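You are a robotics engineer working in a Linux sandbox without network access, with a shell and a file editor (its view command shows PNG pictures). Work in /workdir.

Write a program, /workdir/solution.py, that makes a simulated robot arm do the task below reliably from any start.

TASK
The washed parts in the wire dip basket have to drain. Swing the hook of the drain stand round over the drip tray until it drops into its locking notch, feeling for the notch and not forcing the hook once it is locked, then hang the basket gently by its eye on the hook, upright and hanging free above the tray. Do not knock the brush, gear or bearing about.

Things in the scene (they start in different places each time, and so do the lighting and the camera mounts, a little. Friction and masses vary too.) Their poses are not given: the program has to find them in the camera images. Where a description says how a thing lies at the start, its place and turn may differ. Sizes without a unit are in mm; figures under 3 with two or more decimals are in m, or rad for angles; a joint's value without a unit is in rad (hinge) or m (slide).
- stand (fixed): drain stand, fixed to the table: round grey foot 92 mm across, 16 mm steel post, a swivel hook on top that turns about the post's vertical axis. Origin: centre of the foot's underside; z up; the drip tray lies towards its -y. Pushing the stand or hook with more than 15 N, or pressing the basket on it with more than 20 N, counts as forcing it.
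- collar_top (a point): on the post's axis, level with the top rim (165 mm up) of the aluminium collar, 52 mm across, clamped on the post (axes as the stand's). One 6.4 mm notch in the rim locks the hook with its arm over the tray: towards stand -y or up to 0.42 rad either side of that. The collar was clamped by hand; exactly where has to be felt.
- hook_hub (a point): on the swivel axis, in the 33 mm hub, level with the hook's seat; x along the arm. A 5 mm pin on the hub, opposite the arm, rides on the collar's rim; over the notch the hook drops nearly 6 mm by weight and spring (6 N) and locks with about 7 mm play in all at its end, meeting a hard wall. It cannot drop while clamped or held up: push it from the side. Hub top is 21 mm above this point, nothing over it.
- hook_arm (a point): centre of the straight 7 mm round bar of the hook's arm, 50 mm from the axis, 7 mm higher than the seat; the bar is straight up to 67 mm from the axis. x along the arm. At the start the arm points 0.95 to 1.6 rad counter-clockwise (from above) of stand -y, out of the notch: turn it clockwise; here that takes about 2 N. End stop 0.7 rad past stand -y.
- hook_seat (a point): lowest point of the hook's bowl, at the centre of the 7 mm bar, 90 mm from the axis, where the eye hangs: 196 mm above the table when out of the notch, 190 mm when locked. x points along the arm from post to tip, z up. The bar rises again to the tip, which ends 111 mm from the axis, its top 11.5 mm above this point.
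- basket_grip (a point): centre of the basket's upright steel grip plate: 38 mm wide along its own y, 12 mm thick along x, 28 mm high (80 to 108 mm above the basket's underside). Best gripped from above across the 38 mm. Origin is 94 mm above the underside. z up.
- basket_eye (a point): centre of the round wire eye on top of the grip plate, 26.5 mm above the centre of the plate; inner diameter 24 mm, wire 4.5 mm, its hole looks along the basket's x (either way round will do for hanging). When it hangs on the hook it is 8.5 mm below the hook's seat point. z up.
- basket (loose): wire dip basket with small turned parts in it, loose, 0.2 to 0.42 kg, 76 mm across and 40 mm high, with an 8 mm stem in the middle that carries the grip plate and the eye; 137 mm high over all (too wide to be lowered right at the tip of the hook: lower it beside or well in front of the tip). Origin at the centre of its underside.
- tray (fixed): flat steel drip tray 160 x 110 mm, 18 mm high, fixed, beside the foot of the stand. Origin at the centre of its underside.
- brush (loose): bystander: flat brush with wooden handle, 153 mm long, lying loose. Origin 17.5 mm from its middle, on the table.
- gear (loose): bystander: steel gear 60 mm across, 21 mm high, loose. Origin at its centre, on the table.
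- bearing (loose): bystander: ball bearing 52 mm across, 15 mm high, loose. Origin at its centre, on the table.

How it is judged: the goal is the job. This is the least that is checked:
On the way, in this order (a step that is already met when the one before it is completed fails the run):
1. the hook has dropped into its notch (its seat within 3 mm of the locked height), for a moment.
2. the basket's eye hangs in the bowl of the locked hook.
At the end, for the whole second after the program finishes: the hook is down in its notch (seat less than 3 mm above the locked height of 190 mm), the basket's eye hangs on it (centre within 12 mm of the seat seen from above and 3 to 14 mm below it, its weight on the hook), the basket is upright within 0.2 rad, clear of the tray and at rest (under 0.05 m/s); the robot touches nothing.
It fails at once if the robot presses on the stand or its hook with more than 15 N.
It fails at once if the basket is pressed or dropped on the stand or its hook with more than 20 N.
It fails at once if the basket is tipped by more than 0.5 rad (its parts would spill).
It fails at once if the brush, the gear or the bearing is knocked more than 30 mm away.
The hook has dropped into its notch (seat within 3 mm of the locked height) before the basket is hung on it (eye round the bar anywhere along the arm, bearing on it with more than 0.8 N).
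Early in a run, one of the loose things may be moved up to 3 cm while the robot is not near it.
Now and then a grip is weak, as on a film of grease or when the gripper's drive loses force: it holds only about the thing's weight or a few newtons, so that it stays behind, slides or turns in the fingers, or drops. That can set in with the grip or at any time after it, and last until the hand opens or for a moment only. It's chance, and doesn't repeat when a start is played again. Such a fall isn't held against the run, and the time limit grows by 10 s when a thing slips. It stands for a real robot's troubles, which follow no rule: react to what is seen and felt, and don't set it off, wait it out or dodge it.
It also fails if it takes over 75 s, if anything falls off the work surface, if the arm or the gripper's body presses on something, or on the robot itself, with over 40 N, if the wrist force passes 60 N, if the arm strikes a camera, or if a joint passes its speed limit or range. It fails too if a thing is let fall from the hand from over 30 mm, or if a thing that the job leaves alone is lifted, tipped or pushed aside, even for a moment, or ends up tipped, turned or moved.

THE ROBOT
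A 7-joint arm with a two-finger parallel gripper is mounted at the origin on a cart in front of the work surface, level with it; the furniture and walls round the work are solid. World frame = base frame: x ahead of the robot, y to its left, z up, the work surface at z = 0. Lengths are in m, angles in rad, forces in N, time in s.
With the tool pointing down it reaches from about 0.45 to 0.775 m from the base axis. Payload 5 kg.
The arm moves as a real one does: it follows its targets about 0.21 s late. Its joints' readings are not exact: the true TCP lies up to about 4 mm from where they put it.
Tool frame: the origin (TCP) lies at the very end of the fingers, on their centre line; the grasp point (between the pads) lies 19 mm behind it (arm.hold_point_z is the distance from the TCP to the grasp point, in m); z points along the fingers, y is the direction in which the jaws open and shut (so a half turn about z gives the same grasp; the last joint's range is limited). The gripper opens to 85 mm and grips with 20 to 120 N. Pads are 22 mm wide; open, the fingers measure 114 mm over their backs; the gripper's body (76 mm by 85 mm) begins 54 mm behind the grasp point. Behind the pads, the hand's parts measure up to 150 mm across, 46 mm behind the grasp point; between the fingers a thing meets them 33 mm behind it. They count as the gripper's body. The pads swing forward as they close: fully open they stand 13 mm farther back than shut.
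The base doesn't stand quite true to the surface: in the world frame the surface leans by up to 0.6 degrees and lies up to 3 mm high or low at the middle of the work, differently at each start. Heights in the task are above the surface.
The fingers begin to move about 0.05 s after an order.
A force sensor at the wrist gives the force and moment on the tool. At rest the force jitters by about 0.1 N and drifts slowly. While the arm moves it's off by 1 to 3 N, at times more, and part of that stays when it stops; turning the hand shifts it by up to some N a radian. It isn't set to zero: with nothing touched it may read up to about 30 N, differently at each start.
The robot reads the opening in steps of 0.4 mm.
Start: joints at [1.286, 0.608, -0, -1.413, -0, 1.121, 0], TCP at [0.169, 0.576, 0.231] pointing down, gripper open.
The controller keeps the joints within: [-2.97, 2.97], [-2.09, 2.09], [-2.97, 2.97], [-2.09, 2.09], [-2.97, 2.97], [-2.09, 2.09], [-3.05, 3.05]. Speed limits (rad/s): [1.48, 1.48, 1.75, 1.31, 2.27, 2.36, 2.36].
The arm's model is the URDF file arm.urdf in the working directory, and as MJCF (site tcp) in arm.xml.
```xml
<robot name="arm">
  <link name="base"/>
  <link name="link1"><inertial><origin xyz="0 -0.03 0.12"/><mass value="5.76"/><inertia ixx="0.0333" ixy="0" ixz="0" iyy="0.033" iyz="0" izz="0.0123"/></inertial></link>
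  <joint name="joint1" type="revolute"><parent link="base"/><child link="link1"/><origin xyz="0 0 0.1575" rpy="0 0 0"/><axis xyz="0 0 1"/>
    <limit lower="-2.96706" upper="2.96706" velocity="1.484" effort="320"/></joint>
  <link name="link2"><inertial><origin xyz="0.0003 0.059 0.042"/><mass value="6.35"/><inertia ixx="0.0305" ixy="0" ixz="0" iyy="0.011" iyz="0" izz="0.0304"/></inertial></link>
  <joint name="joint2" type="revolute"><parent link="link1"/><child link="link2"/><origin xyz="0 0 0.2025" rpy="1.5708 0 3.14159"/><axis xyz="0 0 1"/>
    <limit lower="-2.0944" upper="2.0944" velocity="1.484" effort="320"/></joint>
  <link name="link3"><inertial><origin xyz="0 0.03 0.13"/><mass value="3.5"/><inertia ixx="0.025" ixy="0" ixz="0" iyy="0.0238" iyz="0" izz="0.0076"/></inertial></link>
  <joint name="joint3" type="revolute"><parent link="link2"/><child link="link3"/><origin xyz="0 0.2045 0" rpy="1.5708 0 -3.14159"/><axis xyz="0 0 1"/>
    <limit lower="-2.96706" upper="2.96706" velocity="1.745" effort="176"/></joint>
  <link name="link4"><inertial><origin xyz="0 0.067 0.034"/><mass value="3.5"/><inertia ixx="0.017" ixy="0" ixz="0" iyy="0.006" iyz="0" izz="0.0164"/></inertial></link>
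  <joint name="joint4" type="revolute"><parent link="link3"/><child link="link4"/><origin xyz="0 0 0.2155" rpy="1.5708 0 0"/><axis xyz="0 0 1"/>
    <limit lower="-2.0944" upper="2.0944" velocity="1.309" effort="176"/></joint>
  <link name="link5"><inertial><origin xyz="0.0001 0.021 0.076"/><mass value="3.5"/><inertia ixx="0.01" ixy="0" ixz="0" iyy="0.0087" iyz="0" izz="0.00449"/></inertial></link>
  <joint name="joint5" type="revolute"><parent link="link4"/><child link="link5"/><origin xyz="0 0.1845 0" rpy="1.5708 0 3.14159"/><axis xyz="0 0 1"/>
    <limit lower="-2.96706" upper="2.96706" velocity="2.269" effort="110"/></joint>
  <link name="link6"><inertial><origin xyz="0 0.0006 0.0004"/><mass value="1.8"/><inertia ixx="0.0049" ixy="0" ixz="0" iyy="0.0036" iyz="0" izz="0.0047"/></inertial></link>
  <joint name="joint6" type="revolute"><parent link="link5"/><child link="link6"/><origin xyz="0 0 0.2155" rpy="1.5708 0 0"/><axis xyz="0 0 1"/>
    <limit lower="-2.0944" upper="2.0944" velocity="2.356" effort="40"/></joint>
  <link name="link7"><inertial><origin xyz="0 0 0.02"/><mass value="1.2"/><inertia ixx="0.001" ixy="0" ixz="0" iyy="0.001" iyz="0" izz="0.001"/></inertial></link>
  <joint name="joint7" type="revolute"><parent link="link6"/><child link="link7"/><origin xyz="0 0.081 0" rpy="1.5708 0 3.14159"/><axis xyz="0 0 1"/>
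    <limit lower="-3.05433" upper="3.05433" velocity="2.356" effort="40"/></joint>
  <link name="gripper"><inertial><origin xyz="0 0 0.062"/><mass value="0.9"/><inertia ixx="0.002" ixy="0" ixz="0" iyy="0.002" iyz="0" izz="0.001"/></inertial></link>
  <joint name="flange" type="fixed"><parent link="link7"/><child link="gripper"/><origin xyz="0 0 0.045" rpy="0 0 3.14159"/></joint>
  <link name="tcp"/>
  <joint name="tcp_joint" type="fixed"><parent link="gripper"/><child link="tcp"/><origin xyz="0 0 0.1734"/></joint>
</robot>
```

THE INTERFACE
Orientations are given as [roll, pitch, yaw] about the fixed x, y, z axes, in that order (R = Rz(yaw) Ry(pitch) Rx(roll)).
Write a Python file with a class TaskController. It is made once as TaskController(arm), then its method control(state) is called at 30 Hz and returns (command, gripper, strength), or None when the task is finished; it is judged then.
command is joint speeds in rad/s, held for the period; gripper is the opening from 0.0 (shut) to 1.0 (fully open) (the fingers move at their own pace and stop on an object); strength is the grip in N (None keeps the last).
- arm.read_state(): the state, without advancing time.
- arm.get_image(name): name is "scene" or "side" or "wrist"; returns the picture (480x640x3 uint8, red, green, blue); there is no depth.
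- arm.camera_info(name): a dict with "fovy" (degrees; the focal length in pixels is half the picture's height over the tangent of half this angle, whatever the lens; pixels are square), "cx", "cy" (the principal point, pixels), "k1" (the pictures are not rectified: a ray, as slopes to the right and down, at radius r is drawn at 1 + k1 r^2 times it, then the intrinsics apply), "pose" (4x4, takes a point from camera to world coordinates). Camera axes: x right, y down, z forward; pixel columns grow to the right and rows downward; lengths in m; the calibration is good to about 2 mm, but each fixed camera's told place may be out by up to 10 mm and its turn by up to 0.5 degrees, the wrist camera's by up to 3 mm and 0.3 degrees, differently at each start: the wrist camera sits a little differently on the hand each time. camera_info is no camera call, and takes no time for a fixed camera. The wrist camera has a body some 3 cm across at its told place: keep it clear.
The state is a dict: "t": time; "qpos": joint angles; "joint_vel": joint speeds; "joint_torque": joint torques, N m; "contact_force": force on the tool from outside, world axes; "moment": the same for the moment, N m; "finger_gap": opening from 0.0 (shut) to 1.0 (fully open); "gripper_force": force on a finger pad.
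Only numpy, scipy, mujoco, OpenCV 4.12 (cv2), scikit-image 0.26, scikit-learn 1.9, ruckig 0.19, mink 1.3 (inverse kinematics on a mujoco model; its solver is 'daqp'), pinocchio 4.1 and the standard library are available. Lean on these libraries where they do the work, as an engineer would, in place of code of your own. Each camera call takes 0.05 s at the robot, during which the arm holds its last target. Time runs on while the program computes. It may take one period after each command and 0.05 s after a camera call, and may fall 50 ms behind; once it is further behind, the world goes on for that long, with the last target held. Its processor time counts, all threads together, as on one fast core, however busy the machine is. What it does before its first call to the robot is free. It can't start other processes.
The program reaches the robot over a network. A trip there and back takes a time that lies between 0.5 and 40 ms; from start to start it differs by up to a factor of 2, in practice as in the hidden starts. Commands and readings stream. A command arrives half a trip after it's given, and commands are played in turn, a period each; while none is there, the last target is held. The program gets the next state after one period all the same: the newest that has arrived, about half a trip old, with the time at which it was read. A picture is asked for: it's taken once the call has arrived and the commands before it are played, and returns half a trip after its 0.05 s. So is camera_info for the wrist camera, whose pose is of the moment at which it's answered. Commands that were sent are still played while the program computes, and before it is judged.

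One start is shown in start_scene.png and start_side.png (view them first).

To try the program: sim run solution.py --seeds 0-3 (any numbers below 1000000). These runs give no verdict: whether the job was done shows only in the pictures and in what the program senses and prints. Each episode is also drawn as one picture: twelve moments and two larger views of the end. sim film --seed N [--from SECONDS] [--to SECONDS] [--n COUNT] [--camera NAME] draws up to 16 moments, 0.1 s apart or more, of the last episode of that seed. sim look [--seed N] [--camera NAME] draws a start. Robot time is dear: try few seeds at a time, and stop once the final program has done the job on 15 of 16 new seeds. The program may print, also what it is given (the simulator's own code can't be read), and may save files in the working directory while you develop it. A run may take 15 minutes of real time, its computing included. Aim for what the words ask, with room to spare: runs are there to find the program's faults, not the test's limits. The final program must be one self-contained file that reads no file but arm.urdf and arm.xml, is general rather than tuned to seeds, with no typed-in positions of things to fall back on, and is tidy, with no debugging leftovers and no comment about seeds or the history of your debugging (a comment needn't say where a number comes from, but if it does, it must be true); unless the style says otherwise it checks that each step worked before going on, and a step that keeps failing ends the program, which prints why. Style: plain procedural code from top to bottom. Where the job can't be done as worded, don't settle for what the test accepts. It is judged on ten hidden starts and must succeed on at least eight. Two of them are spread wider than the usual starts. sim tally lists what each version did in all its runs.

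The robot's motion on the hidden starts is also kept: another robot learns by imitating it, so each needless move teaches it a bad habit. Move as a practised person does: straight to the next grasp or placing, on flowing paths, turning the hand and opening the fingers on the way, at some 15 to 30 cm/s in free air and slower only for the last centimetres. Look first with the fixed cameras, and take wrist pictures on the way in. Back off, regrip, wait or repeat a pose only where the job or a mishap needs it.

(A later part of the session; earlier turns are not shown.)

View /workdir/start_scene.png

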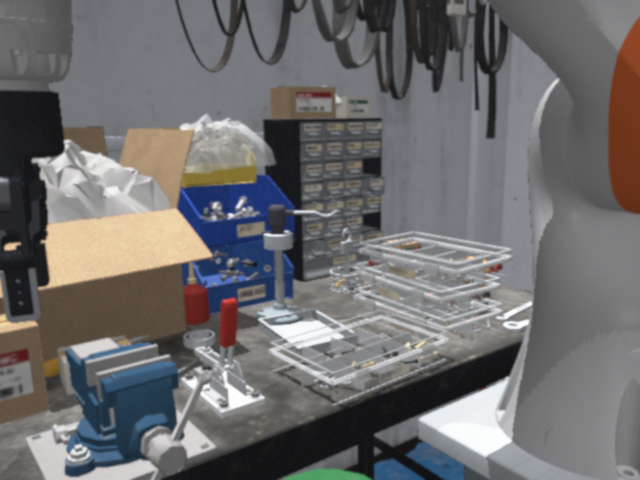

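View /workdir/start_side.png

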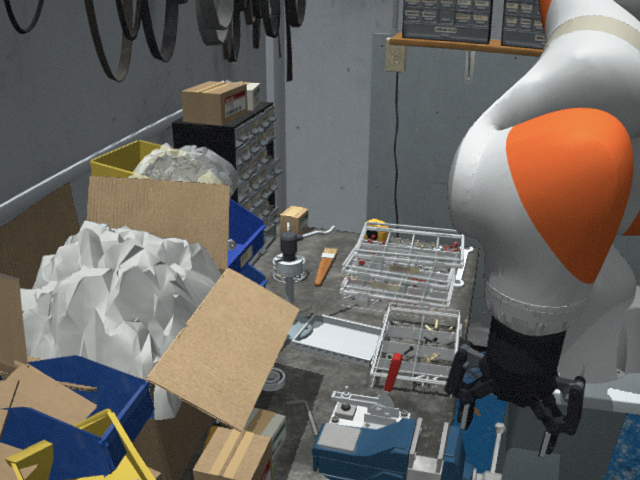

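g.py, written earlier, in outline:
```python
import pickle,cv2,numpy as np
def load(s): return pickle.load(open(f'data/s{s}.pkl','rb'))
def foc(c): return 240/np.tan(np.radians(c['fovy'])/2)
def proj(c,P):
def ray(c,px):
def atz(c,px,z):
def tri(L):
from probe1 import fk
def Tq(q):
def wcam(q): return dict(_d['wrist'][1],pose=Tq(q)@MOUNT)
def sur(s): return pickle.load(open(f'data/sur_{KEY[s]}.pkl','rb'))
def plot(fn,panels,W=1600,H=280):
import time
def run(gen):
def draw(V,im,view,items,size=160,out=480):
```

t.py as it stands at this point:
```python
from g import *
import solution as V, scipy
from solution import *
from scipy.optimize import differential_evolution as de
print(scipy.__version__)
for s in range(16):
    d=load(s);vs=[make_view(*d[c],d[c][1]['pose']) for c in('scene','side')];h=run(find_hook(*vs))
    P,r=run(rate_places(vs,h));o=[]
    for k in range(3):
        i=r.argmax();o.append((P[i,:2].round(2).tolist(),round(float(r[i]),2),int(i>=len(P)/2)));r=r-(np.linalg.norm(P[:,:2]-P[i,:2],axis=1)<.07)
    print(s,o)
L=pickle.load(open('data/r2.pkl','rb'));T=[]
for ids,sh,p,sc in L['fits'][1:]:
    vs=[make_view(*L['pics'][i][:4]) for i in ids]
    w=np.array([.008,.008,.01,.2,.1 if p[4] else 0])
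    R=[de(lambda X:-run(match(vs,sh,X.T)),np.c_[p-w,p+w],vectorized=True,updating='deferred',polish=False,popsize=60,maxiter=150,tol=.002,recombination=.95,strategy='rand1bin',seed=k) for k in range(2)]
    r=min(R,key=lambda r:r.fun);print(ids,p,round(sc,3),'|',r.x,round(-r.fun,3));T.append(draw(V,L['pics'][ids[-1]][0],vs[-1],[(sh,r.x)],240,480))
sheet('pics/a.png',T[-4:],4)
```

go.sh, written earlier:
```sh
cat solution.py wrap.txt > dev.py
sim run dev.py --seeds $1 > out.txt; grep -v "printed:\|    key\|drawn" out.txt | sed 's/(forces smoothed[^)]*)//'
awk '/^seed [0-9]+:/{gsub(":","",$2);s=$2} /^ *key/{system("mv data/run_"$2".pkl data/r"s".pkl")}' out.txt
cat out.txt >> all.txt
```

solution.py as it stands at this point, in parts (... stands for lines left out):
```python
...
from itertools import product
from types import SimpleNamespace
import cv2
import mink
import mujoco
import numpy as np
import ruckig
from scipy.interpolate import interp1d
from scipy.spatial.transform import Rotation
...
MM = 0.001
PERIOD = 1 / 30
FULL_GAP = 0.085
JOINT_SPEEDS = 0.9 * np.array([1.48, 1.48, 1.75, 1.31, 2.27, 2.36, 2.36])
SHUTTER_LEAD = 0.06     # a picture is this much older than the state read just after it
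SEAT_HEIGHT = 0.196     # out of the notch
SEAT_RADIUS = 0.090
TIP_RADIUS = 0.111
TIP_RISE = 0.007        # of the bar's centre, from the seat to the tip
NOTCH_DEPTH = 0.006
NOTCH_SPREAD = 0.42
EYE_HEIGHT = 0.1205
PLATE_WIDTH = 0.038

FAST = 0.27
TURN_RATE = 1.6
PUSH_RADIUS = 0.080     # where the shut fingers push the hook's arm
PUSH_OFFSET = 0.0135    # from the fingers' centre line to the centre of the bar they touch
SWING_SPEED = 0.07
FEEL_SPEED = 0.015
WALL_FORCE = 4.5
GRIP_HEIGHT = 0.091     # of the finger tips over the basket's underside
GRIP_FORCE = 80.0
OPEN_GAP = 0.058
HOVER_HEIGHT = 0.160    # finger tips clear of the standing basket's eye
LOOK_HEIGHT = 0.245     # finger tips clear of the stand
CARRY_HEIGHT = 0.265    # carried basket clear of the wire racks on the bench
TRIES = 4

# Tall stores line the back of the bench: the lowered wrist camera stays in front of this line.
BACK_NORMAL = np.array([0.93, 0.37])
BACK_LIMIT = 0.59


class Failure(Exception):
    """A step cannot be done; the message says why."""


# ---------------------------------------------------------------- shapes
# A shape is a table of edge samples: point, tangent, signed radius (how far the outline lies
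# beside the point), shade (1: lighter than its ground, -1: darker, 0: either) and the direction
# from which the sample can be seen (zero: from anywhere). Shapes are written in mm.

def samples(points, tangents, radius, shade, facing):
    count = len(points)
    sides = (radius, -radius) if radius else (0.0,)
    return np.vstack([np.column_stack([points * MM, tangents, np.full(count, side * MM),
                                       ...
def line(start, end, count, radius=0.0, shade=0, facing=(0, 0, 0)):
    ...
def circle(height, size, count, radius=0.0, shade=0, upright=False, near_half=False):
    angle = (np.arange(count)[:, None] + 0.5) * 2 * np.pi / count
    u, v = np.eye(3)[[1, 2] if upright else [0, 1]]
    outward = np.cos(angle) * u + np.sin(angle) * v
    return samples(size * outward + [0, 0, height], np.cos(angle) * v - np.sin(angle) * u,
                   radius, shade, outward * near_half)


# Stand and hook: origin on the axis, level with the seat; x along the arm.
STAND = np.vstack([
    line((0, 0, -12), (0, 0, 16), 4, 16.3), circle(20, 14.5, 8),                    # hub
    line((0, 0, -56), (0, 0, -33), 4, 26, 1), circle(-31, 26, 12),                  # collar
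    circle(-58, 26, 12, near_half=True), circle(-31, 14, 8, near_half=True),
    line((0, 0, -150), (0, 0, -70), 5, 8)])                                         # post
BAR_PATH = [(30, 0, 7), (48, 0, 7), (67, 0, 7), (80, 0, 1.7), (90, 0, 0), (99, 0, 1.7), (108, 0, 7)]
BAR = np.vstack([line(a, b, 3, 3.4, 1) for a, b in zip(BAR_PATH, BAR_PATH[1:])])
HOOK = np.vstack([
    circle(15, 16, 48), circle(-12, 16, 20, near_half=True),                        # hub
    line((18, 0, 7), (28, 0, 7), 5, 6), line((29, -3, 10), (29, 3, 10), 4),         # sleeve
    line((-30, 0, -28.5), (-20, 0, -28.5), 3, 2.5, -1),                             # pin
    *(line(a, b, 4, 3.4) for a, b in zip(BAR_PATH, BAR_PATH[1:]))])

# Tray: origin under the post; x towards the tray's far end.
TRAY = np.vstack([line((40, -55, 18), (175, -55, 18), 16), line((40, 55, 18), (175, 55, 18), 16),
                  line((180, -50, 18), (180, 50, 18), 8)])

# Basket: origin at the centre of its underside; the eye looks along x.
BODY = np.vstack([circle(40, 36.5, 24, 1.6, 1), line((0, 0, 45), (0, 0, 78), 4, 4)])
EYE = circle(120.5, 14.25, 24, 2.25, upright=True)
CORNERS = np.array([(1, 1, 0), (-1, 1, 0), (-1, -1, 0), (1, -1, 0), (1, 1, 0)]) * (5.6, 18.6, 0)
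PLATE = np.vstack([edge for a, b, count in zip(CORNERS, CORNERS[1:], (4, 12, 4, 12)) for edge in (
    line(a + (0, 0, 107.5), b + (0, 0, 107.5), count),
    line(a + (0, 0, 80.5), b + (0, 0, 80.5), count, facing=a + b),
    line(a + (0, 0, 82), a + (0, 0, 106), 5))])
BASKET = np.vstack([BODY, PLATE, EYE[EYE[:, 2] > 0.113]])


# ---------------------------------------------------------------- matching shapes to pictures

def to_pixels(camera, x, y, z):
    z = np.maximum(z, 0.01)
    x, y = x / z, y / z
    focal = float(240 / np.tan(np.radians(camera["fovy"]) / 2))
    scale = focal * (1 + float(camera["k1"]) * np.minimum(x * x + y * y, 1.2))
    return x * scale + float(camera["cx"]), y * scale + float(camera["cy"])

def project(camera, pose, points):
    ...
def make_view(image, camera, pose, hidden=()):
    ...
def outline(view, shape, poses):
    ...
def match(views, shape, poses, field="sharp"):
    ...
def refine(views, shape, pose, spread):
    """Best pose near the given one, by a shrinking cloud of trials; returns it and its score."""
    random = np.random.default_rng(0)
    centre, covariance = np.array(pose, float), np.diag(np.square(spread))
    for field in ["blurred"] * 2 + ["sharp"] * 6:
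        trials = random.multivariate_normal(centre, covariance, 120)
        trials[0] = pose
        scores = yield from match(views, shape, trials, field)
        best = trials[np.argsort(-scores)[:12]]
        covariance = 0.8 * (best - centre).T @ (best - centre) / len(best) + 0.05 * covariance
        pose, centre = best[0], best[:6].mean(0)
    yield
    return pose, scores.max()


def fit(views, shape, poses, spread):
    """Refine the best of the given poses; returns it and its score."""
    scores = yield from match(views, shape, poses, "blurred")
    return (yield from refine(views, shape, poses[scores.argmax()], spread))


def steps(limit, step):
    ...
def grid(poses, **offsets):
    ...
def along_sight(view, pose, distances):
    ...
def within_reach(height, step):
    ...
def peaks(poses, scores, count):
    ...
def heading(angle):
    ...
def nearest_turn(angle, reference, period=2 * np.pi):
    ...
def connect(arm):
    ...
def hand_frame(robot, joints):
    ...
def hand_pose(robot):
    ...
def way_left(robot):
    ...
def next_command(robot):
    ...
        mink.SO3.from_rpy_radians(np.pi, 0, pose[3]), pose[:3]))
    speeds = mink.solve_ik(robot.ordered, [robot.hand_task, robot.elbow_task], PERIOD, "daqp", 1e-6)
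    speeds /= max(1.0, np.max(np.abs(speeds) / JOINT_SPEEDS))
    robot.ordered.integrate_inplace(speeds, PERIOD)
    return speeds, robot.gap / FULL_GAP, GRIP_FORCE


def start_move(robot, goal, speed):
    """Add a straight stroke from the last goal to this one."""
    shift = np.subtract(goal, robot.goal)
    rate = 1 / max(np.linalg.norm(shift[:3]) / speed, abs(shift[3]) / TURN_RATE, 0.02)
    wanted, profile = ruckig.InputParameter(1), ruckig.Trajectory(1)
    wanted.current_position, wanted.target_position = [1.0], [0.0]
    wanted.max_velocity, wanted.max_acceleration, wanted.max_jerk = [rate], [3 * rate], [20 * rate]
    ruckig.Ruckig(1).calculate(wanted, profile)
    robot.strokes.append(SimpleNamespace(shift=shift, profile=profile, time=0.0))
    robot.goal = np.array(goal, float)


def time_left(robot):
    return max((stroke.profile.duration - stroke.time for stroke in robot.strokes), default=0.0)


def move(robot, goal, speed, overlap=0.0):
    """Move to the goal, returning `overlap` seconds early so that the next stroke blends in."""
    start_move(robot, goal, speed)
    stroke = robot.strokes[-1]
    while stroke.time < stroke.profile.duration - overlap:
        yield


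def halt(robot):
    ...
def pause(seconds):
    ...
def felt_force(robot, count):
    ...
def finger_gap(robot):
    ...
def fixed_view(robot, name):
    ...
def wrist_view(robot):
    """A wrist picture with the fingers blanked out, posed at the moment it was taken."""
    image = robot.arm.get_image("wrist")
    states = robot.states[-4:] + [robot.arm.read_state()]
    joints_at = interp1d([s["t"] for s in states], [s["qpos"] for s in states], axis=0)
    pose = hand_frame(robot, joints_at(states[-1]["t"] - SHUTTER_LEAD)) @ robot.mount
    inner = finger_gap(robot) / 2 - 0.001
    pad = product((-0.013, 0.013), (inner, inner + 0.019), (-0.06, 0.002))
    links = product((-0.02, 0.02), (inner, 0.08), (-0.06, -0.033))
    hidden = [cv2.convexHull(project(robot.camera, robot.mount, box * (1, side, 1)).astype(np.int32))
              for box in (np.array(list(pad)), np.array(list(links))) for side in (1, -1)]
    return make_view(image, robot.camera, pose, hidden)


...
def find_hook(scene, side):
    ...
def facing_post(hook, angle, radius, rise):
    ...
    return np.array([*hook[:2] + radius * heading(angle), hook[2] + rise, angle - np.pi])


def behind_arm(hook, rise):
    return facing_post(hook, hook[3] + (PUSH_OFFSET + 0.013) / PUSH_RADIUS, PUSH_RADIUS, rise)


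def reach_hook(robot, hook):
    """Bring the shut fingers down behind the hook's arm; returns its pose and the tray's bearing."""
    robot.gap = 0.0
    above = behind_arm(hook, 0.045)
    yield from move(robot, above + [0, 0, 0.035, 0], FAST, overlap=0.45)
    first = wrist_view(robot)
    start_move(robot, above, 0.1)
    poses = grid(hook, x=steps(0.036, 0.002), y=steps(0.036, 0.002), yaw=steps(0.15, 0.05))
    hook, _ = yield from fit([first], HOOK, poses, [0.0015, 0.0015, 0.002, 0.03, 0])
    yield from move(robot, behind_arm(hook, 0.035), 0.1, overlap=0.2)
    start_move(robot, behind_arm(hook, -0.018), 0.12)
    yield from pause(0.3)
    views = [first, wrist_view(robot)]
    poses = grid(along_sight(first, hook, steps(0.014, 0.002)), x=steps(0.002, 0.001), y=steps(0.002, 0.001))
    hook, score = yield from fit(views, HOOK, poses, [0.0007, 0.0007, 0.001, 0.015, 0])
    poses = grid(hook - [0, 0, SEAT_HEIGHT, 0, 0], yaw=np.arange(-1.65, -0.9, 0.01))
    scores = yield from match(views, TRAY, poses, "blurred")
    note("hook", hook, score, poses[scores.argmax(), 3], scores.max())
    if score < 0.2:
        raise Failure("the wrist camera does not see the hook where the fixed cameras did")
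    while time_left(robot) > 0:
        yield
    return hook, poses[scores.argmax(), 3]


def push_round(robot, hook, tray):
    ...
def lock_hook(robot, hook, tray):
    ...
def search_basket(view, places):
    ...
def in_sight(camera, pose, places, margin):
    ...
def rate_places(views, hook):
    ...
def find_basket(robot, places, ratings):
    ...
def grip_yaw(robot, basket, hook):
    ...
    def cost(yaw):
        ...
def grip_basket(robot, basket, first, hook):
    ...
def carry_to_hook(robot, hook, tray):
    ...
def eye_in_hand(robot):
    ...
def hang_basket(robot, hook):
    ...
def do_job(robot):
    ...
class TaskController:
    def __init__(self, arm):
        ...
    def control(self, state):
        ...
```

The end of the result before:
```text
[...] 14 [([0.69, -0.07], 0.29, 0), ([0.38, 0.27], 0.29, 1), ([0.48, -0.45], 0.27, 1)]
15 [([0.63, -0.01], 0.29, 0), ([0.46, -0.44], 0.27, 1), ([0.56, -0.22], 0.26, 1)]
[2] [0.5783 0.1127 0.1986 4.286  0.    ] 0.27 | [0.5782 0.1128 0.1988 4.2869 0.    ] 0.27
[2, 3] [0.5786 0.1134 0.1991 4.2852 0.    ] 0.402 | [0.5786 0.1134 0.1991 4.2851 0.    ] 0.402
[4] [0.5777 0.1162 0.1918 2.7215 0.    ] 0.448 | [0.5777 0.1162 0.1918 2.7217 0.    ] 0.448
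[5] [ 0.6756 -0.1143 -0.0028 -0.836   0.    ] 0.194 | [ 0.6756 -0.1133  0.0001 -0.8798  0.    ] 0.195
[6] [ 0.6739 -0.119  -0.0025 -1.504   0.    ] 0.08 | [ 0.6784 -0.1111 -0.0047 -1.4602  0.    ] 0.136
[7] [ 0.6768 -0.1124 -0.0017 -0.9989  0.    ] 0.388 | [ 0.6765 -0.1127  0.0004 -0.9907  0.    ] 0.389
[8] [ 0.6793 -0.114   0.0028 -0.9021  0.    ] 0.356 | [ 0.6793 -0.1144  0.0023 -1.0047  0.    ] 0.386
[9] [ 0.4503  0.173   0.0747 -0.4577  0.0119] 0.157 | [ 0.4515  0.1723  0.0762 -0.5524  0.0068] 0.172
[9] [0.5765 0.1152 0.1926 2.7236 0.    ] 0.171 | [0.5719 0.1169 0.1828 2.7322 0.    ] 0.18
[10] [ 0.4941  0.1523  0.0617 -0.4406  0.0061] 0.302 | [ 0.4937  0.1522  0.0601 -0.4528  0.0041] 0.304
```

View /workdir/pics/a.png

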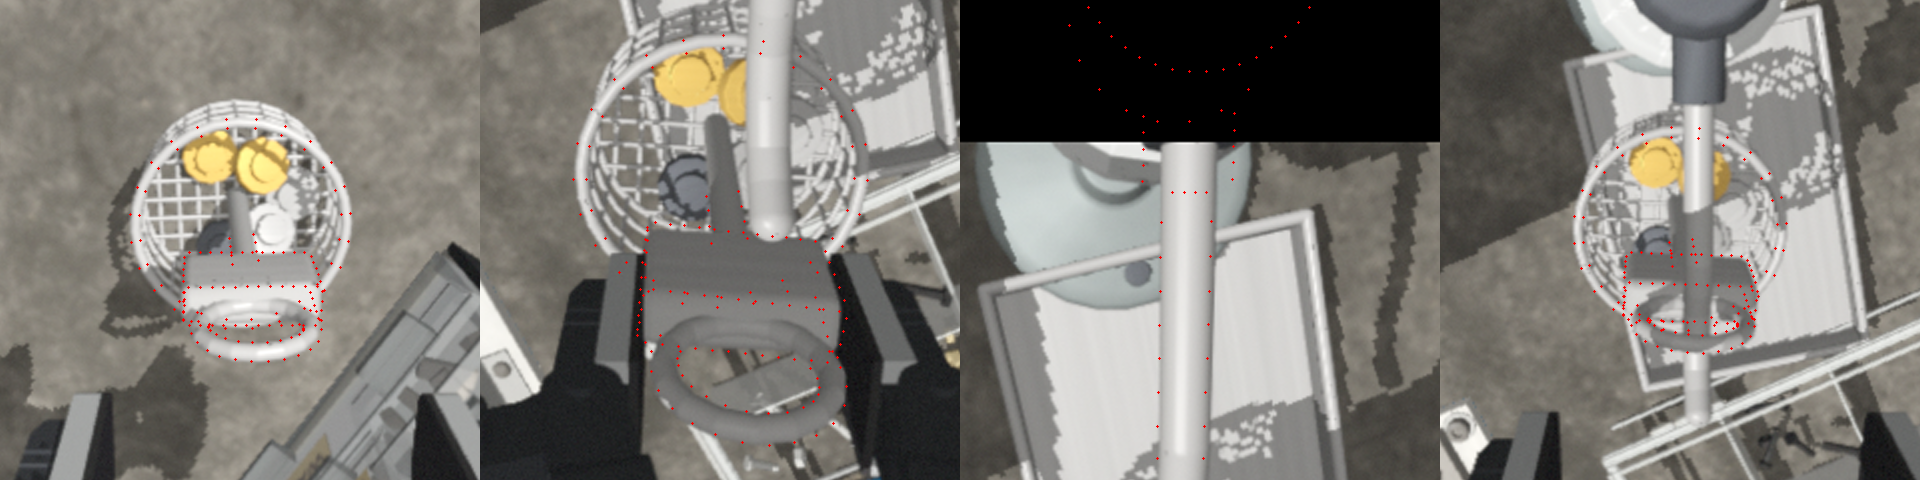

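```bash
cd /workdir; cat > t.py <<'E'
from g import *
import solution as V
from solution import *
tr=[(.61,-.10),(.625,-.075),(.67,-.11),(.66,-.11),(.61,-.21),(.53,-.23),(.58,-.235),(.635,-.26),(.52,-.28),(.595,-.13),(.67,-.08),(.555,-.24),(.65,-.15),(.54,-.28),(.69,-.07),(.56,-.22)]
E1=circle(120.5,14.25,16,2.25,1,upright=True);E1=E1[E1[:,2]>.113]
rim=lambda r=1.6:circle(40,36.5,24,r,1)
var={'a':[rim(),E1],'b':[rim(2.2),E1,circle(1.5,36.5,24,2.2,1,near_half=True)],'c':[rim(2.2),E1,circle(1.5,36.5,24,2.2,1,near_half=True),PLATE[::3],line((0,0,45),(0,0,78),3,4)],'d':[rim(2.2),E1,PLATE[::3],line((0,0,45),(0,0,78),3,4)],'e':[rim(2.2),E1,E1,PLATE[::3]]}
D=[]
for s in range(16):
    d=load(s);vs=[make_view(*d[c],d[c][1]['pose']) for c in('scene','side')];h=run(find_hook(*vs));D.append((vs,h))
for n,sh in var.items():
    sh=np.vstack(sh);o=[];t0=time.process_time()
    for (vs,h),t in zip(D,tr):
        P=within_reach(0,.003);P=P[np.linalg.norm(P[:,:2]-h[:2],axis=1)>.12];Q=[];R=[]
        for v in vs:
            sc=run(match([v],rim(2.2),P));Q.append(grid(P[np.argsort(-sc)[:1500]],yaw=np.arange(0,np.pi,.3)));R.append(run(match([v],sh,Q[-1])))
        Q=np.vstack(Q);R=np.concatenate(R);near=np.linalg.norm(Q[:,:2]-t,axis=1)<.075;o.append((R[near].max(),R[~near].max(),*Q[~near][R[~near].argmax(),:2]))
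    print(n,(time.process_time()-t0)/16);print(np.array(o).T.round(2))
E
export OMP_NUM_THREADS=1 OPENBLAS_NUM_THREADS=1; python3 t.py
```

```text
a 0.19511653474999996
[[ 0.27  0.28  0.21  0.23  0.27  0.09  0.25  0.2   0.12  0.31  0.22  0.09  0.25  0.18  0.2   0.24]
 [ 0.16  0.1   0.13  0.14  0.12  0.13  0.11  0.11  0.13  0.15  0.16  0.14  0.12  0.11  0.14  0.1 ]
 [ 0.55  0.36  0.41  0.56  0.73  0.37  0.42  0.5   0.36  0.55  0.57  0.53  0.37  0.36  0.55  0.42]
 [ 0.27  0.26  0.08  0.28 -0.26  0.21 -0.16 -0.18  0.21  0.29  0.27 -0.1   0.26  0.26  0.29 -0.18]]
b 0.23504922562500002
[[ 0.31  0.26  0.19  0.19  0.27  0.1   0.25  0.19  0.08  0.34  0.23  0.08  0.22  0.16  0.24  0.22]
 [ 0.1   0.11  0.09  0.13  0.11  0.12  0.12  0.11  0.1   0.12  0.1   0.08  0.11  0.11  0.1   0.1 ]
 [ 0.55  0.41  0.37  0.4   0.54  0.42  0.41  0.4   0.36  0.41  0.42  0.53  0.41  0.43  0.41  0.4 ]
 [ 0.27 -0.17  0.34 -0.16 -0.35 -0.18 -0.17 -0.17  0.2  -0.17 -0.18 -0.1  -0.18 -0.19 -0.17 -0.17]]
c 0.2510535515625
[[ 0.3   0.23  0.24  0.2   0.25  0.12  0.23  0.22  0.14  0.31  0.26  0.12  0.23  0.17  0.27  0.2 ]
 [ 0.13  0.11  0.12  0.13  0.12  0.13  0.12  0.12  0.11  0.13  0.11  0.09  0.13  0.12  0.1   0.12]
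 [ 0.48  0.41  0.47  0.56  0.41  0.42  0.41  0.4   0.36  0.41  0.57  0.41  0.41  0.37  0.42  0.41]
 [ 0.17 -0.17  0.18  0.28 -0.17 -0.18 -0.17 -0.17  0.2  -0.17  0.27 -0.35 -0.18  0.2  -0.17  0.23]]
d 0.2069030984375
[[ 0.31  0.26  0.28  0.26  0.3   0.15  0.27  0.28  0.21  0.33  0.28  0.16  0.28  0.21  0.28  0.26]
 [ 0.19  0.15  0.15  0.17  0.15  0.15  0.15  0.13  0.15  0.15  0.17  0.14  0.15  0.15  0.15  0.16]
 [ 0.48  0.36  0.47  0.56  0.73  0.37  0.36  0.5   0.36  0.55  0.57  0.54  0.48  0.37  0.55  0.47]
 [ 0.17  0.26  0.18  0.28 -0.26  0.21  0.21 -0.18  0.21  0.29  0.27 -0.13 -0.18  0.2   0.28  0.22]]
e 0.2215948166249999
[[ 0.32  0.28  0.31  0.26  0.28  0.12  0.24  0.22  0.18  0.31  0.26  0.14  0.3   0.19  0.28  0.23]
 [ 0.23  0.21  0.17  0.23  0.2   0.21  0.19  0.17  0.2   0.23  0.24  0.21  0.19  0.18  0.22  0.18]
 [ 0.55  0.36  0.47  0.56  0.73  0.37  0.36  0.5   0.36  0.55  0.57  0.54  0.37  0.36  0.55  0.47]
 [ 0.27  0.26  0.19  0.28 -0.26  0.21  0.21 -0.18  0.2   0.29  0.27 -0.13  0.27  0.26  0.28  0.22]]
```

```bash
cd /workdir; python3 - <<'E'
p='/workdir/solution.py';s=open(p).read()
def R(a,b):
    global s
    assert s.count(a)==1,a
    s=s.replace(a,b)
R("TURN_RATE = 1.6","TURN_RATE = 1.4")
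R("PUSH_OFFSET = 0.0135 ","PUSH_OFFSET = 0.017  ")
R("FEEL_SPEED = 0.015\nWALL_FORCE = 4.5","FEEL_SPEED = 0.022\nWALL_PAD_FORCE = 1.5    # the notch's wall, as the finger pad feels it\nBUMP_FORCE = 6.0        # an obstacle, as the noisier wrist sensor feels it")
R("GRIP_FORCE = 80.0\nOPEN_GAP = 0.058","GRIP_FORCE = 45.0\nOPEN_GAP = 0.056")
R('''BASKET = np.vstack([BODY, PLATE, EYE[EYE[:, 2] > 0.113]])
''','''BASKET = np.vstack([BODY, PLATE, EYE[EYE[:, 2] > 0.113]])
# From afar the wires show as light, blurred lines.
FAR_RIM = circle(40, 36.5, 24, 2.2, 1)
FAR_EYE = circle(120.5, 14.25, 16, 2.25, 1, upright=True)
FAR_BASKET = np.vstack([FAR_RIM, STEM, PLATE[::3], FAR_EYE[FAR_EYE[:, 2] > 0.113]])
''')
R("BODY = np.vstack([circle(40, 36.5, 24, 1.6, 1), line((0, 0, 45), (0, 0, 78), 4, 4)])","STEM = line((0, 0, 45), (0, 0, 78), 3, 4)\nBODY = np.vstack([circle(40, 36.5, 28, 1.6, 1), STEM])")
R('''    for field in ["blurred"] * 2 + ["sharp"] * 6:
        trials = random.multivariate_normal(centre, covariance, 120)
        trials[0] = pose
        scores = yield from match(views, shape, trials, field)
''','''    for count in (700, 200, 120, 120, 120, 120):
        trials = random.multivariate_normal(centre, covariance, count)
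        trials[0] = pose
        scores = yield from match(views, shape, trials)
''')
R('''    scores = yield from match(views, shape, poses, "blurred")
    return (yield from refine(views, shape, poses[scores.argmax()], spread))''','''    fits = []
    for field in ("blurred", "sharp"):
        scores = yield from match(views, shape, poses, field)
        fits.append((yield from refine(views, shape, poses[scores.argmax()], spread)))
    return max(fits, key=lambda found: found[1])''')
R("product((-0.013, 0.013), (inner","product((0.0, 0.013), (inner")
R("product((-0.02, 0.02), (inner","product((0.0, 0.02), (inner")
R("inner = finger_gap(robot) / 2 - 0.001","inner = finger_gap(robot) / 2")
R('''    start_move(robot, goal, speed)
    stroke = robot.strokes[-1]
    while stroke.time < stroke.profile.duration - overlap:
        yield
''','''    yield from finish(start_move(robot, goal, speed), overlap)
''')
R('''    robot.goal = np.array(goal, float)


def time_left(robot):
    return max((stroke.profile.duration - stroke.time for stroke in robot.strokes), default=0.0)
''','''    robot.goal = np.array(goal, float)
    return robot.strokes[-1]


def time_left(stroke):
    return stroke.profile.duration - stroke.time


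def finish(stroke, overlap=0.0):
    """Wait for a stroke, returning `overlap` seconds early so that the next one blends in."""
    while time_left(stroke) > overlap:
        yield
''')
R('''    """Move to the goal, returning `overlap` seconds early so that the next stroke blends in."""\n''','')
a=s.index("def reach_hook");b=s.index("class TaskController")
s=s[:a]+'''def reach_hook(robot, hook, approach):
    """Bring the shut fingers down behind the hook's arm; returns its pose and the tray's bearing."""
    yield from finish(approach, overlap=0.3)
    first = wrist_view(robot)
    start_move(robot, behind_arm(hook, 0.05), 0.1)
    poses = grid(hook, x=steps(0.04, 0.002), y=steps(0.04, 0.002), yaw=steps(0.12, 0.06))
    hook, score = yield from fit([first], HOOK, poses, [0.0015, 0.0015, 0.002, 0.03, 0])
    note("first", hook, score)
    if score < HOOK_SCORE:
        raise Failure("the wrist camera does not see the hook where the fixed cameras did")
    yield from move(robot, behind_arm(hook, 0.04), 0.1, overlap=0.35)
    descent = start_move(robot, behind_arm(hook, -0.018), 0.12)
    yield from finish(descent, overlap=0.3)
    views = [first, wrist_view(robot)]
    poses = grid(along_sight(first, hook, steps(0.014, 0.002)),
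                 x=steps(0.003, 0.001), y=steps(0.003, 0.001))
    hook, score = yield from fit(views, HOOK, poses, [0.0007, 0.0007, 0.001, 0.015, 0])
    poses = grid(hook - [0, 0, SEAT_HEIGHT, 0, 0], yaw=np.arange(-1.75, -0.8, 0.01))
    scores = yield from match(views, TRAY, poses, "blurred")
    note("hook", hook, score, poses[scores.argmax(), 3], scores.max())
    yield from finish(descent, overlap=0.1)
    return hook, poses[scores.argmax(), 3]


def push_round(robot, hook, tray):
    """Push the arm clockwise, slowly where the notch may be, to a wall; returns its bearing."""
    lead = PUSH_OFFSET / PUSH_RADIUS
    unloaded = felt_force(robot, 10)
    angle, speed = robot.goal[3] + np.pi, 0.0
    while angle - lead > tray - NOTCH_SPREAD - 0.25:
        free_way = (angle - lead - tray - NOTCH_SPREAD) * PUSH_RADIUS
        speed = min(speed + 0.3 * PERIOD, np.clip(4 * free_way, FEEL_SPEED, SWING_SPEED))
        before = facing_post(hook, angle, PUSH_RADIUS, 0)
        angle -= speed * PERIOD / PUSH_RADIUS
        robot.goal += facing_post(hook, angle, PUSH_RADIUS, 0) - before
        yield
        resistance = (felt_force(robot, 2) - unloaded)[:2] @ heading(angle + np.pi / 2)
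        at_wall = speed <= FEEL_SPEED and robot.states[-1]["gripper_force"] > WALL_PAD_FORCE
        if at_wall or resistance > BUMP_FORCE:
            halt(robot)
            robot.goal[:2] += 0.001 * heading(angle + np.pi / 2)
            return robot.goal[3] + np.pi - lead
    raise Failure("the hook swung past the tray without meeting the notch's wall")


def lock_hook(robot, hook, tray):
    """Swing the hook until it is felt to stop and seen to have dropped; returns its new pose."""
    for _ in range(TRIES):
        angle = yield from push_round(robot, hook, tray)
        yield from pause(0.1)
        poses = grid([*hook[:3], angle, 0], x=steps(0.006, 0.001), y=steps(0.006, 0.001),
                     z=np.arange(-0.009, 0.004, 0.003), yaw=steps(0.08, 0.04))
        seen, score = yield from fit([wrist_view(robot)], HOOK, poses, [0.0005, 0.0005, 0.0015, 0.02, 0])
        note("lock", seen, score, "drop", hook[2] - seen[2], "felt", angle - seen[3], "rel", seen[3] - tray)
        if score > HOOK_SCORE and hook[2] - seen[2] > NOTCH_DEPTH / 2:
            return seen
    raise Failure("the hook keeps stopping without dropping into its notch")


# ---------------------------------------------------------------- picking up the basket

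def search_basket(view, places):
    """The best upright basket in one picture near the given places; returns pose and score."""
    scores = yield from match([view], BODY, places)
    poses = grid(peaks(places, scores, 8), x=steps(0.003, 0.001), y=steps(0.003, 0.001),
                 z=steps(0.006, 0.003))
    scores = yield from match([view], BODY, poses)
    note("  rim", scores.max(), scores[np.linalg.norm(poses[:, :2] - poses[scores.argmax(), :2], axis=1) > 0.02].max(initial=0))
    poses = grid(along_sight(view, poses[scores.argmax()], steps(0.009, 0.003)),
                 yaw=steps(np.pi / 2, 0.04))
    basket, score = yield from fit([view], BASKET, poses, [0.0007, 0.0007, 0.002, 0.04, 0])
    return basket, min(score, scores.max())


def in_sight(camera, pose, places, margin):
    """Which of the places have their basket's rim at least a margin inside the wrist picture."""
    u, v = project(camera, pose, places[:, :3] + [0, 0, 0.04]).T
    return (np.abs(u - 320) < 320 - 2 * margin) & (np.abs(v - 200) < 200 - margin)


def rate_places(views):
    """Places where the basket may stand, and how much each looks like it to a fixed camera."""
    places = within_reach(0.0, 0.003)
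    rated, ratings = [], []
    for view in views:
        scores = yield from match([view], FAR_RIM, places)
        rated.append(grid(places[np.argsort(-scores)[:1500]], yaw=np.arange(0, np.pi, 0.3)))
        ratings.append((yield from match([view], FAR_BASKET, rated[-1])))
    return np.vstack(rated), np.concatenate(ratings)


def find_basket(robot, places, ratings):
    """Head for the likeliest place, looking on the way, until the wrist camera sees the basket."""
    everywhere = within_reach(0.0, 0.003)
    for _ in range(2 * TRIES):
        place = places[[ratings.argmax()]]
        yaw = robot.goal[3]
        stroke = start_move(robot, [*place[0, :2] - 0.03 * heading(yaw), LOOK_HEIGHT, yaw], 0.17)
        while time_left(stroke) > 0.1:
            yield
            pose = hand_frame(robot, robot.states[-1]["qpos"]) @ robot.mount
            if in_sight(robot.camera, pose, place, 65)[0]:
                break
        robot.gap = OPEN_GAP
        view = wrist_view(robot)
        seen = in_sight(view, view["pose"], everywhere, 20)
        basket, score = yield from search_basket(view, everywhere[seen])
        note("find", place, ratings.max(), basket, score)
        if score > BASKET_SCORE:
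            return basket, view
        ratings = ratings - 0.06 * in_sight(view, view["pose"], places, 40)
    raise Failure("no upright basket is to be seen")


def grip_yaw(robot, basket, hook):
    """Of the two ways round, the one with less turning that keeps the wrist camera in the clear."""
    def cost(yaw):
        camera = basket[:2] + robot.mount[0, 3] * heading(yaw)
        intrusion = max(0.0, camera @ BACK_NORMAL - BACK_LIMIT)
        return abs(yaw - robot.goal[3]) + abs(yaw - (hook[3] - np.pi)) + 1000 * intrusion

    yaws = nearest_turn(basket[3], 0.0, np.pi) + np.pi * np.array([-1, 0, 1])
    return min(yaws[np.abs(yaws - np.arctan2(basket[1], basket[0])) < WRIST_RANGE], key=cost)


def grip_basket(robot, basket, hook):
    """Come down over the grip plate, with a last look on the way in, and close on it."""
    yaw = grip_yaw(robot, basket, hook)
    yield from move(robot, [*basket[:2], basket[2] + HOVER_HEIGHT, yaw], 0.15, overlap=0.2)
    while np.linalg.norm(way_left(robot)[:2]) > 0.004:
        yield
    view = wrist_view(robot)
    basket, score = yield from search_basket(view, grid(basket, x=steps(0.04, 0.002), y=steps(0.04, 0.002)))
    note("hover", basket, score, yaw)
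    if score < BASKET_SCORE:
        raise Mishap("the basket is not under the hand")
    over = np.array([*basket[:2], robot.goal[2], nearest_turn(basket[3], yaw, np.pi)])
    lined_up = np.all(np.abs(over - robot.goal) < [0.008, 0.008, 1, 0.25])
    yield from move(robot, over, 0.1, overlap=1.0 if lined_up else 0.2)
    yield from gently(robot, move(robot, [*basket[:2], basket[2] + GRIP_HEIGHT, over[3]], 0.13))
    for robot.gap in np.linspace(OPEN_GAP, PLATE_WIDTH - 0.003, 10):
        yield
    robot.gap = 0.0
    yield from pause(0.2)
    note("grip", finger_gap(robot), robot.states[-1]["gripper_force"])


def gently(robot, motion):
    """Make a motion, stopping at once if the hand or its load bumps into something."""
    free = felt_force(robot, 6)
    for _ in motion:
        if np.linalg.norm(felt_force(robot, 2) - free) > BUMP_FORCE:
            halt(robot)
            raise Mishap("something is in the way")
        yield


def holding(robot, motion):
    """Make a motion for as long as the basket is between the fingers."""
    said = False
    for _ in motion:
        if not said and (robot.states[-1]["gripper_force"] < 30 or finger_gap(robot) < 0.034):
            said = True
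            note("WEAK", finger_gap(robot), robot.states[-1]["gripper_force"], hand_pose(robot))
        if finger_gap(robot) < 0.02:
            raise Mishap("the basket slipped out of the fingers")
        yield


# ---------------------------------------------------------------- hanging it up

def carry_to_hook(robot, hook, tray):
    """Lift the basket, take it round the post and lower it over the tray, facing the hook's tip."""
    start = robot.goal.copy()
    front = facing_post(hook, hook[3], TIP_RADIUS + 0.022, TIP_RISE - (EYE_HEIGHT - GRIP_HEIGHT))
    bearing = np.clip(hook[3], tray - 0.15, tray + 0.15)
    over_tray = hook[:2] + (TIP_RADIUS + 0.054) * heading(bearing)
    yield from move(robot, [*start[:2], CARRY_HEIGHT, start[3]], FAST, overlap=0.45)
    away = start[:2] - hook[:2]
    between = away / np.linalg.norm(away) + heading(bearing)
    between /= np.linalg.norm(between)
    start_move(robot, [*robot.goal[:3], front[3]], FAST)
    if ((start[:2] + over_tray) / 2 - hook[:2]) @ between < 0.13:
        round_post = [*hook[:2] + 0.14 * between, CARRY_HEIGHT, front[3]]
        yield from move(robot, round_post, FAST, overlap=0.5)
    yield from move(robot, [*over_tray, CARRY_HEIGHT, front[3]], FAST, overlap=0.35)
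    yield from move(robot, [*over_tray, *front[2:]], 0.2, overlap=0.45)
    yield from move(robot, front, 0.1)


def eye_of(basket):
    return basket[..., :3] + Rotation.from_euler("ZY", basket[..., 3:]).apply([0, 0, EYE_HEIGHT])


def basket_about(points, height):
    """Poses of a basket whose stem passes through the given poses at a height over its underside."""
    stems = Rotation.from_euler("ZY", points[:, 3:]).apply([0, 0, height])
    return np.column_stack([points[:, :3] - stems, points[:, 3:]])


def eye_in_hand(robot, view):
    """Where the held basket's eye is, from the finger tips."""
    hand = (view["pose"] @ np.linalg.inv(robot.mount))[:3, 3]
    yaw = robot.goal[3]
    poses = grid([*hand, yaw, 0], x=steps(0.004, 0.002), y=steps(0.004, 0.002),
                 z=np.arange(-0.016, 0.007, 0.002), pitch=steps(0.06, 0.015))
    basket, score = yield from fit([view], BASKET, basket_about(poses, GRIP_HEIGHT), [0.001, 0.001, 0.001, 0.06, 0.01])
    note("held", eye_of(basket) - hand, basket[3] - yaw, basket[4], score)
    return eye_of(basket) - hand


def seat_basket(robot, hook):
    """Thread the eye over the tip and lower it until the hook takes the weight."""
    view = wrist_view(robot)
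    offset = np.append((yield from eye_in_hand(robot, view)), 0.0)
    poses = grid(hook, yaw=steps(0.08, 0.003))
    scores = yield from match([view], HOOK, poses)
    bearing = poses[scores.argmax(), 3]
    note("hook again", bearing - hook[3], scores.max())
    yield from gently(robot, move(robot, facing_post(hook, bearing, TIP_RADIUS, TIP_RISE) - offset, 0.04, overlap=0.45))
    yield from gently(robot, move(robot, facing_post(hook, bearing, SEAT_RADIUS, -0.002) - offset, 0.04, overlap=0.3))
    carrying = felt_force(robot, 10)[2]
    start_move(robot, facing_post(hook, bearing, SEAT_RADIUS, -0.019) - offset, 0.012)
    while felt_force(robot, 2)[2] - carrying < 2.0:
        if not robot.strokes:
            raise Mishap("the hook did not take the basket's weight")
        yield
    halt(robot)
    note("seated", robot.goal[2] + offset[2] - hook[2])


def let_go(robot, hook):
    robot.gap = OPEN_GAP
    yield from pause(0.2)
    yield from move(robot, robot.goal + [0, 0, 0.085, 0], 0.15)
    view = wrist_view(robot)
    seat = facing_post(hook, hook[3], SEAT_RADIUS, -0.0085)
    poses = grid([*seat, 0], z=steps(0.004, 0.002), yaw=steps(0.4, 0.1), pitch=steps(0.1, 0.02), x=steps(0.002, 0.002), y=steps(0.002, 0.002))
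    basket, score = yield from fit([view], BASKET, basket_about(poses, EYE_HEIGHT), [0.001, 0.001, 0.001, 0.03, 0.01])
    note("hung", eye_of(basket) - seat[:3], basket[3] - seat[3], basket[4], score)


# ---------------------------------------------------------------- the job

def do_job(robot):
    views = [fixed_view(robot, "scene"), fixed_view(robot, "side")]
    hook = yield from find_hook(*views)
    robot.gap = 0.0
    approach = start_move(robot, behind_arm(hook, 0.08), FAST)
    places, ratings = yield from rate_places(views)
    hook, tray = yield from reach_hook(robot, hook, approach)
    hook = yield from lock_hook(robot, hook, tray)

    # From afar the stand and the tray are easily taken for the basket.
    ratings -= 0.08 * (np.linalg.norm(places[:, :2] - hook[:2] - 0.07 * heading(tray), axis=1) < 0.18)
    yield from move(robot, behind_arm(hook, LOOK_HEIGHT - hook[2]), 0.2, overlap=0.45)
    for _ in range(TRIES):
        try:
            basket, view = yield from find_basket(robot, places, ratings)
            yield from grip_basket(robot, basket, hook)
            yield from holding(robot, carry_to_hook(robot, hook, tray))
            yield from holding(robot, seat_basket(robot, hook))
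            yield from let_go(robot, hook)
            return
        except Mishap as mishap:
            note("MISHAP", str(mishap), hand_pose(robot))
            yield from pause(1.0)
            wrist_view(robot)
            fixed_view(robot, "scene")
            return


'''+s[b:]
R("TRIES = 4\n","WRIST_RANGE = 2.8\nHOOK_SCORE = 0.15       # least match that counts as seeing the thing\nBASKET_SCORE = 0.17\nTRIES = 4\n")
R('''says why."""
''','''says why."""


class Mishap(Exception):
    """A step went wrong in a way that another try can put right."""
''')
open(p,'w').write(s)
E
bash go.sh 3-8
```

```text
seed 3: stopped at 11.28 s: the arm or the gripper's body pressed on something with over 40 N (gripper body on table_cabinet_c9) (11.28 s)
  peaks : {'wrist_N': 42.46, 'joint_speed': 0.59}
    3.19 first [0.5677, 0.1139, 0.2008, 4.3678, 0.0] 0.2402
    4.19 hook [0.5709, 0.1111, 0.1976, 4.371, 0.0] 0.2681 3.151 0.5559
    7.07 lock [0.5716, 0.1115, 0.1929, 3.2914, 0.0] 0.3389 drop 0.0047 felt 0.0719 rel 0.1404
    8.47   rim 0.4699 0.0742
    8.53 find [[0.653, -0.102, 0.0, 1.8, 0.0]] 0.2569 [0.6745, -0.1185, 0.002, -1.3344, 0.0] 0.3942
    10.17   rim 0.2504 0.0472
    10.31 hover [0.6783, -0.1203, 0.0019, -1.3628, 0.0] 0.223 -1.3344
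    11.21 MISHAP something is in the way [0.6782, -0.1203, 0.1073, -1.3626]
seed 4: ran (10.17 s)
  peaks : {'wrist_N': 5.34, 'joint_speed': 0.41}
    3.27 first [0.6008, 0.1407, 0.2004, 4.4987, 0.0] 0.2892
    4.33 hook [0.6044, 0.136, 0.1856, 4.5169, 0.0] 0.3174 2.9269 0.4181
    7.08 lock [0.6053, 0.1387, 0.1923, 3.2162, 0.0] 0.4076 drop -0.0068 felt 0.076 rel 0.2893
    7.67 lock [0.6053, 0.1387, 0.1921, 3.219, 0.0] 0.4066 drop -0.0065 felt 0.057 rel 0.292
    8.25 lock [0.6053, 0.1386, 0.1923, 3.2232, 0.0] 0.4131 drop -0.0067 felt 0.0368 rel 0.2963
    8.83 lock [0.6054, 0.1386, 0.1917, 3.2143, 0.0] 0.4314 drop -0.0061 felt 0.0297 rel 0.2873
    Stopped: the hook keeps stopping without dropping into its notch.
seed 5: ran (12.34 s)
  peaks : {'wrist_N': 5.54, 'joint_speed': 0.41}
    3.12 first [0.5959, 0.1682, 0.1991, 4.4204, 0.0] 0.3377
    4.19 hook [0.5992, 0.1666, 0.1899, 4.4239, 0.0] 0.3137 3.0039 0.4299
    9.34 lock [0.601, 0.1629, 0.1919, 2.5995, 0.0] 0.4453 drop -0.002 felt 0.0583 rel -0.4043
    9.89 lock [0.601, 0.1628, 0.1916, 2.6081, 0.0] 0.4457 drop -0.0017 felt 0.0376 rel -0.3958
    10.43 lock [0.601, 0.1628, 0.1915, 2.6112, 0.0] 0.4479 drop -0.0016 felt 0.0227 rel -0.3927
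    11.02 lock [0.601, 0.1627, 0.1914, 2.6117, 0.0] 0.4511 drop -0.0015 felt 0.0049 rel -0.3922
    Stopped: the hook keeps stopping without dropping into its notch.
seed 6: ran (10.07 s)
  peaks : {'wrist_N': 5.45, 'joint_speed': 0.4}
    3.15 first [0.5882, 0.1235, 0.2038, 4.0747, 0.0] 0.3645
    4.23 hook [0.5903, 0.1206, 0.1962, 4.0792, 0.0] 0.347 3.0792 0.5219
    7.08 lock [0.5913, 0.121, 0.1963, 3.1779, 0.0] 0.4041 drop -0.0 felt 0.0556 rel 0.0987
    7.62 lock [0.5914, 0.1209, 0.1961, 3.1848, 0.0] 0.4137 drop 0.0002 felt 0.0365 rel 0.1056
    8.21 lock [0.5914, 0.121, 0.1965, 3.1861, 0.0] 0.4114 drop -0.0003 felt 0.0178 rel 0.1069
    8.75 lock [0.5913, 0.1209, 0.1958, 3.1854, 0.0] 0.4177 drop 0.0004 felt 0.0065 rel 0.1062
    Stopped: the hook keeps stopping without dropping into its notch.
seed 7: ran (22.41 s)
  peaks : {'wrist_N': 11.26, 'joint_speed': 0.59}
    3.16 first [0.5887, 0.1732, 0.204, 4.1719, 0.0] 0.3828
    4.44 hook [0.5897, 0.1728, 0.2007, 4.1751, 0.0] 0.3997 3.0251 0.5396
    7.19 lock [0.5915, 0.1741, 0.1958, 3.2122, 0.0] 0.4066 drop 0.0048 felt 0.0422 rel 0.1872
    9.74   rim 0.5152 0.0632
    9.81 find [[0.635, -0.267, 0.0, 1.8, 0.0]] 0.2791 [0.6106, -0.2681, 0.0, -0.8842, 0.0] 0.4245
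    11.04   rim 0.358 0.0476
    11.19 hover [0.6137, -0.2668, 0.0027, -0.9253, 0.0] 0.2914 -0.8842
    12.72 grip 0.0367 45.1231
    16.88 held [-0.0006, 0.0016, 0.0269] 0.0303 -0.0115 0.1995
    16.88 hook again 0.031 0.1487
    19.61 seated -0.0125
    21.08 hung [0.0019, -0.0018, -0.002] 0.0326 0.0056 0.214
seed 8: ran (23.76 s)
  peaks : {'wrist_N': 15.23, 'joint_speed': 0.54}
    2.98 first [0.5783, 0.1842, 0.2022, 4.3646, 0.0] 0.3154
    3.99 hook [0.5813, 0.1821, 0.1971, 4.3592, 0.0] 0.3713 3.2492 0.639
    8.89 lock [0.5826, 0.1843, 0.192, 2.8499, 0.0] 0.4833 drop 0.0051 felt 0.0207 rel -0.3993
    11.63   rim 0.5131 0.1155
    11.70 find [[0.506, -0.285, 0.0, 2.1, 0.0]] 0.2101 [0.5256, -0.2818, 0.0019, -0.8106, 0.0] 0.4383
    12.63   rim 0.4269 0.0506
    12.77 hover [0.5287, -0.2804, 0.0059, -0.88, 0.0] 0.3342 -0.8106
    14.30 grip 0.0363 43.8226
    18.63 held [0.0021, 0.002, 0.0266] 0.011 0.0214 0.1639
    18.63 hook again 0.043 0.1873
    20.97 seated -0.0082
    22.44 hung [-0.0021, -0.0029, -0.0037] 0.0832 -0.0015 0.2612
6 run
```

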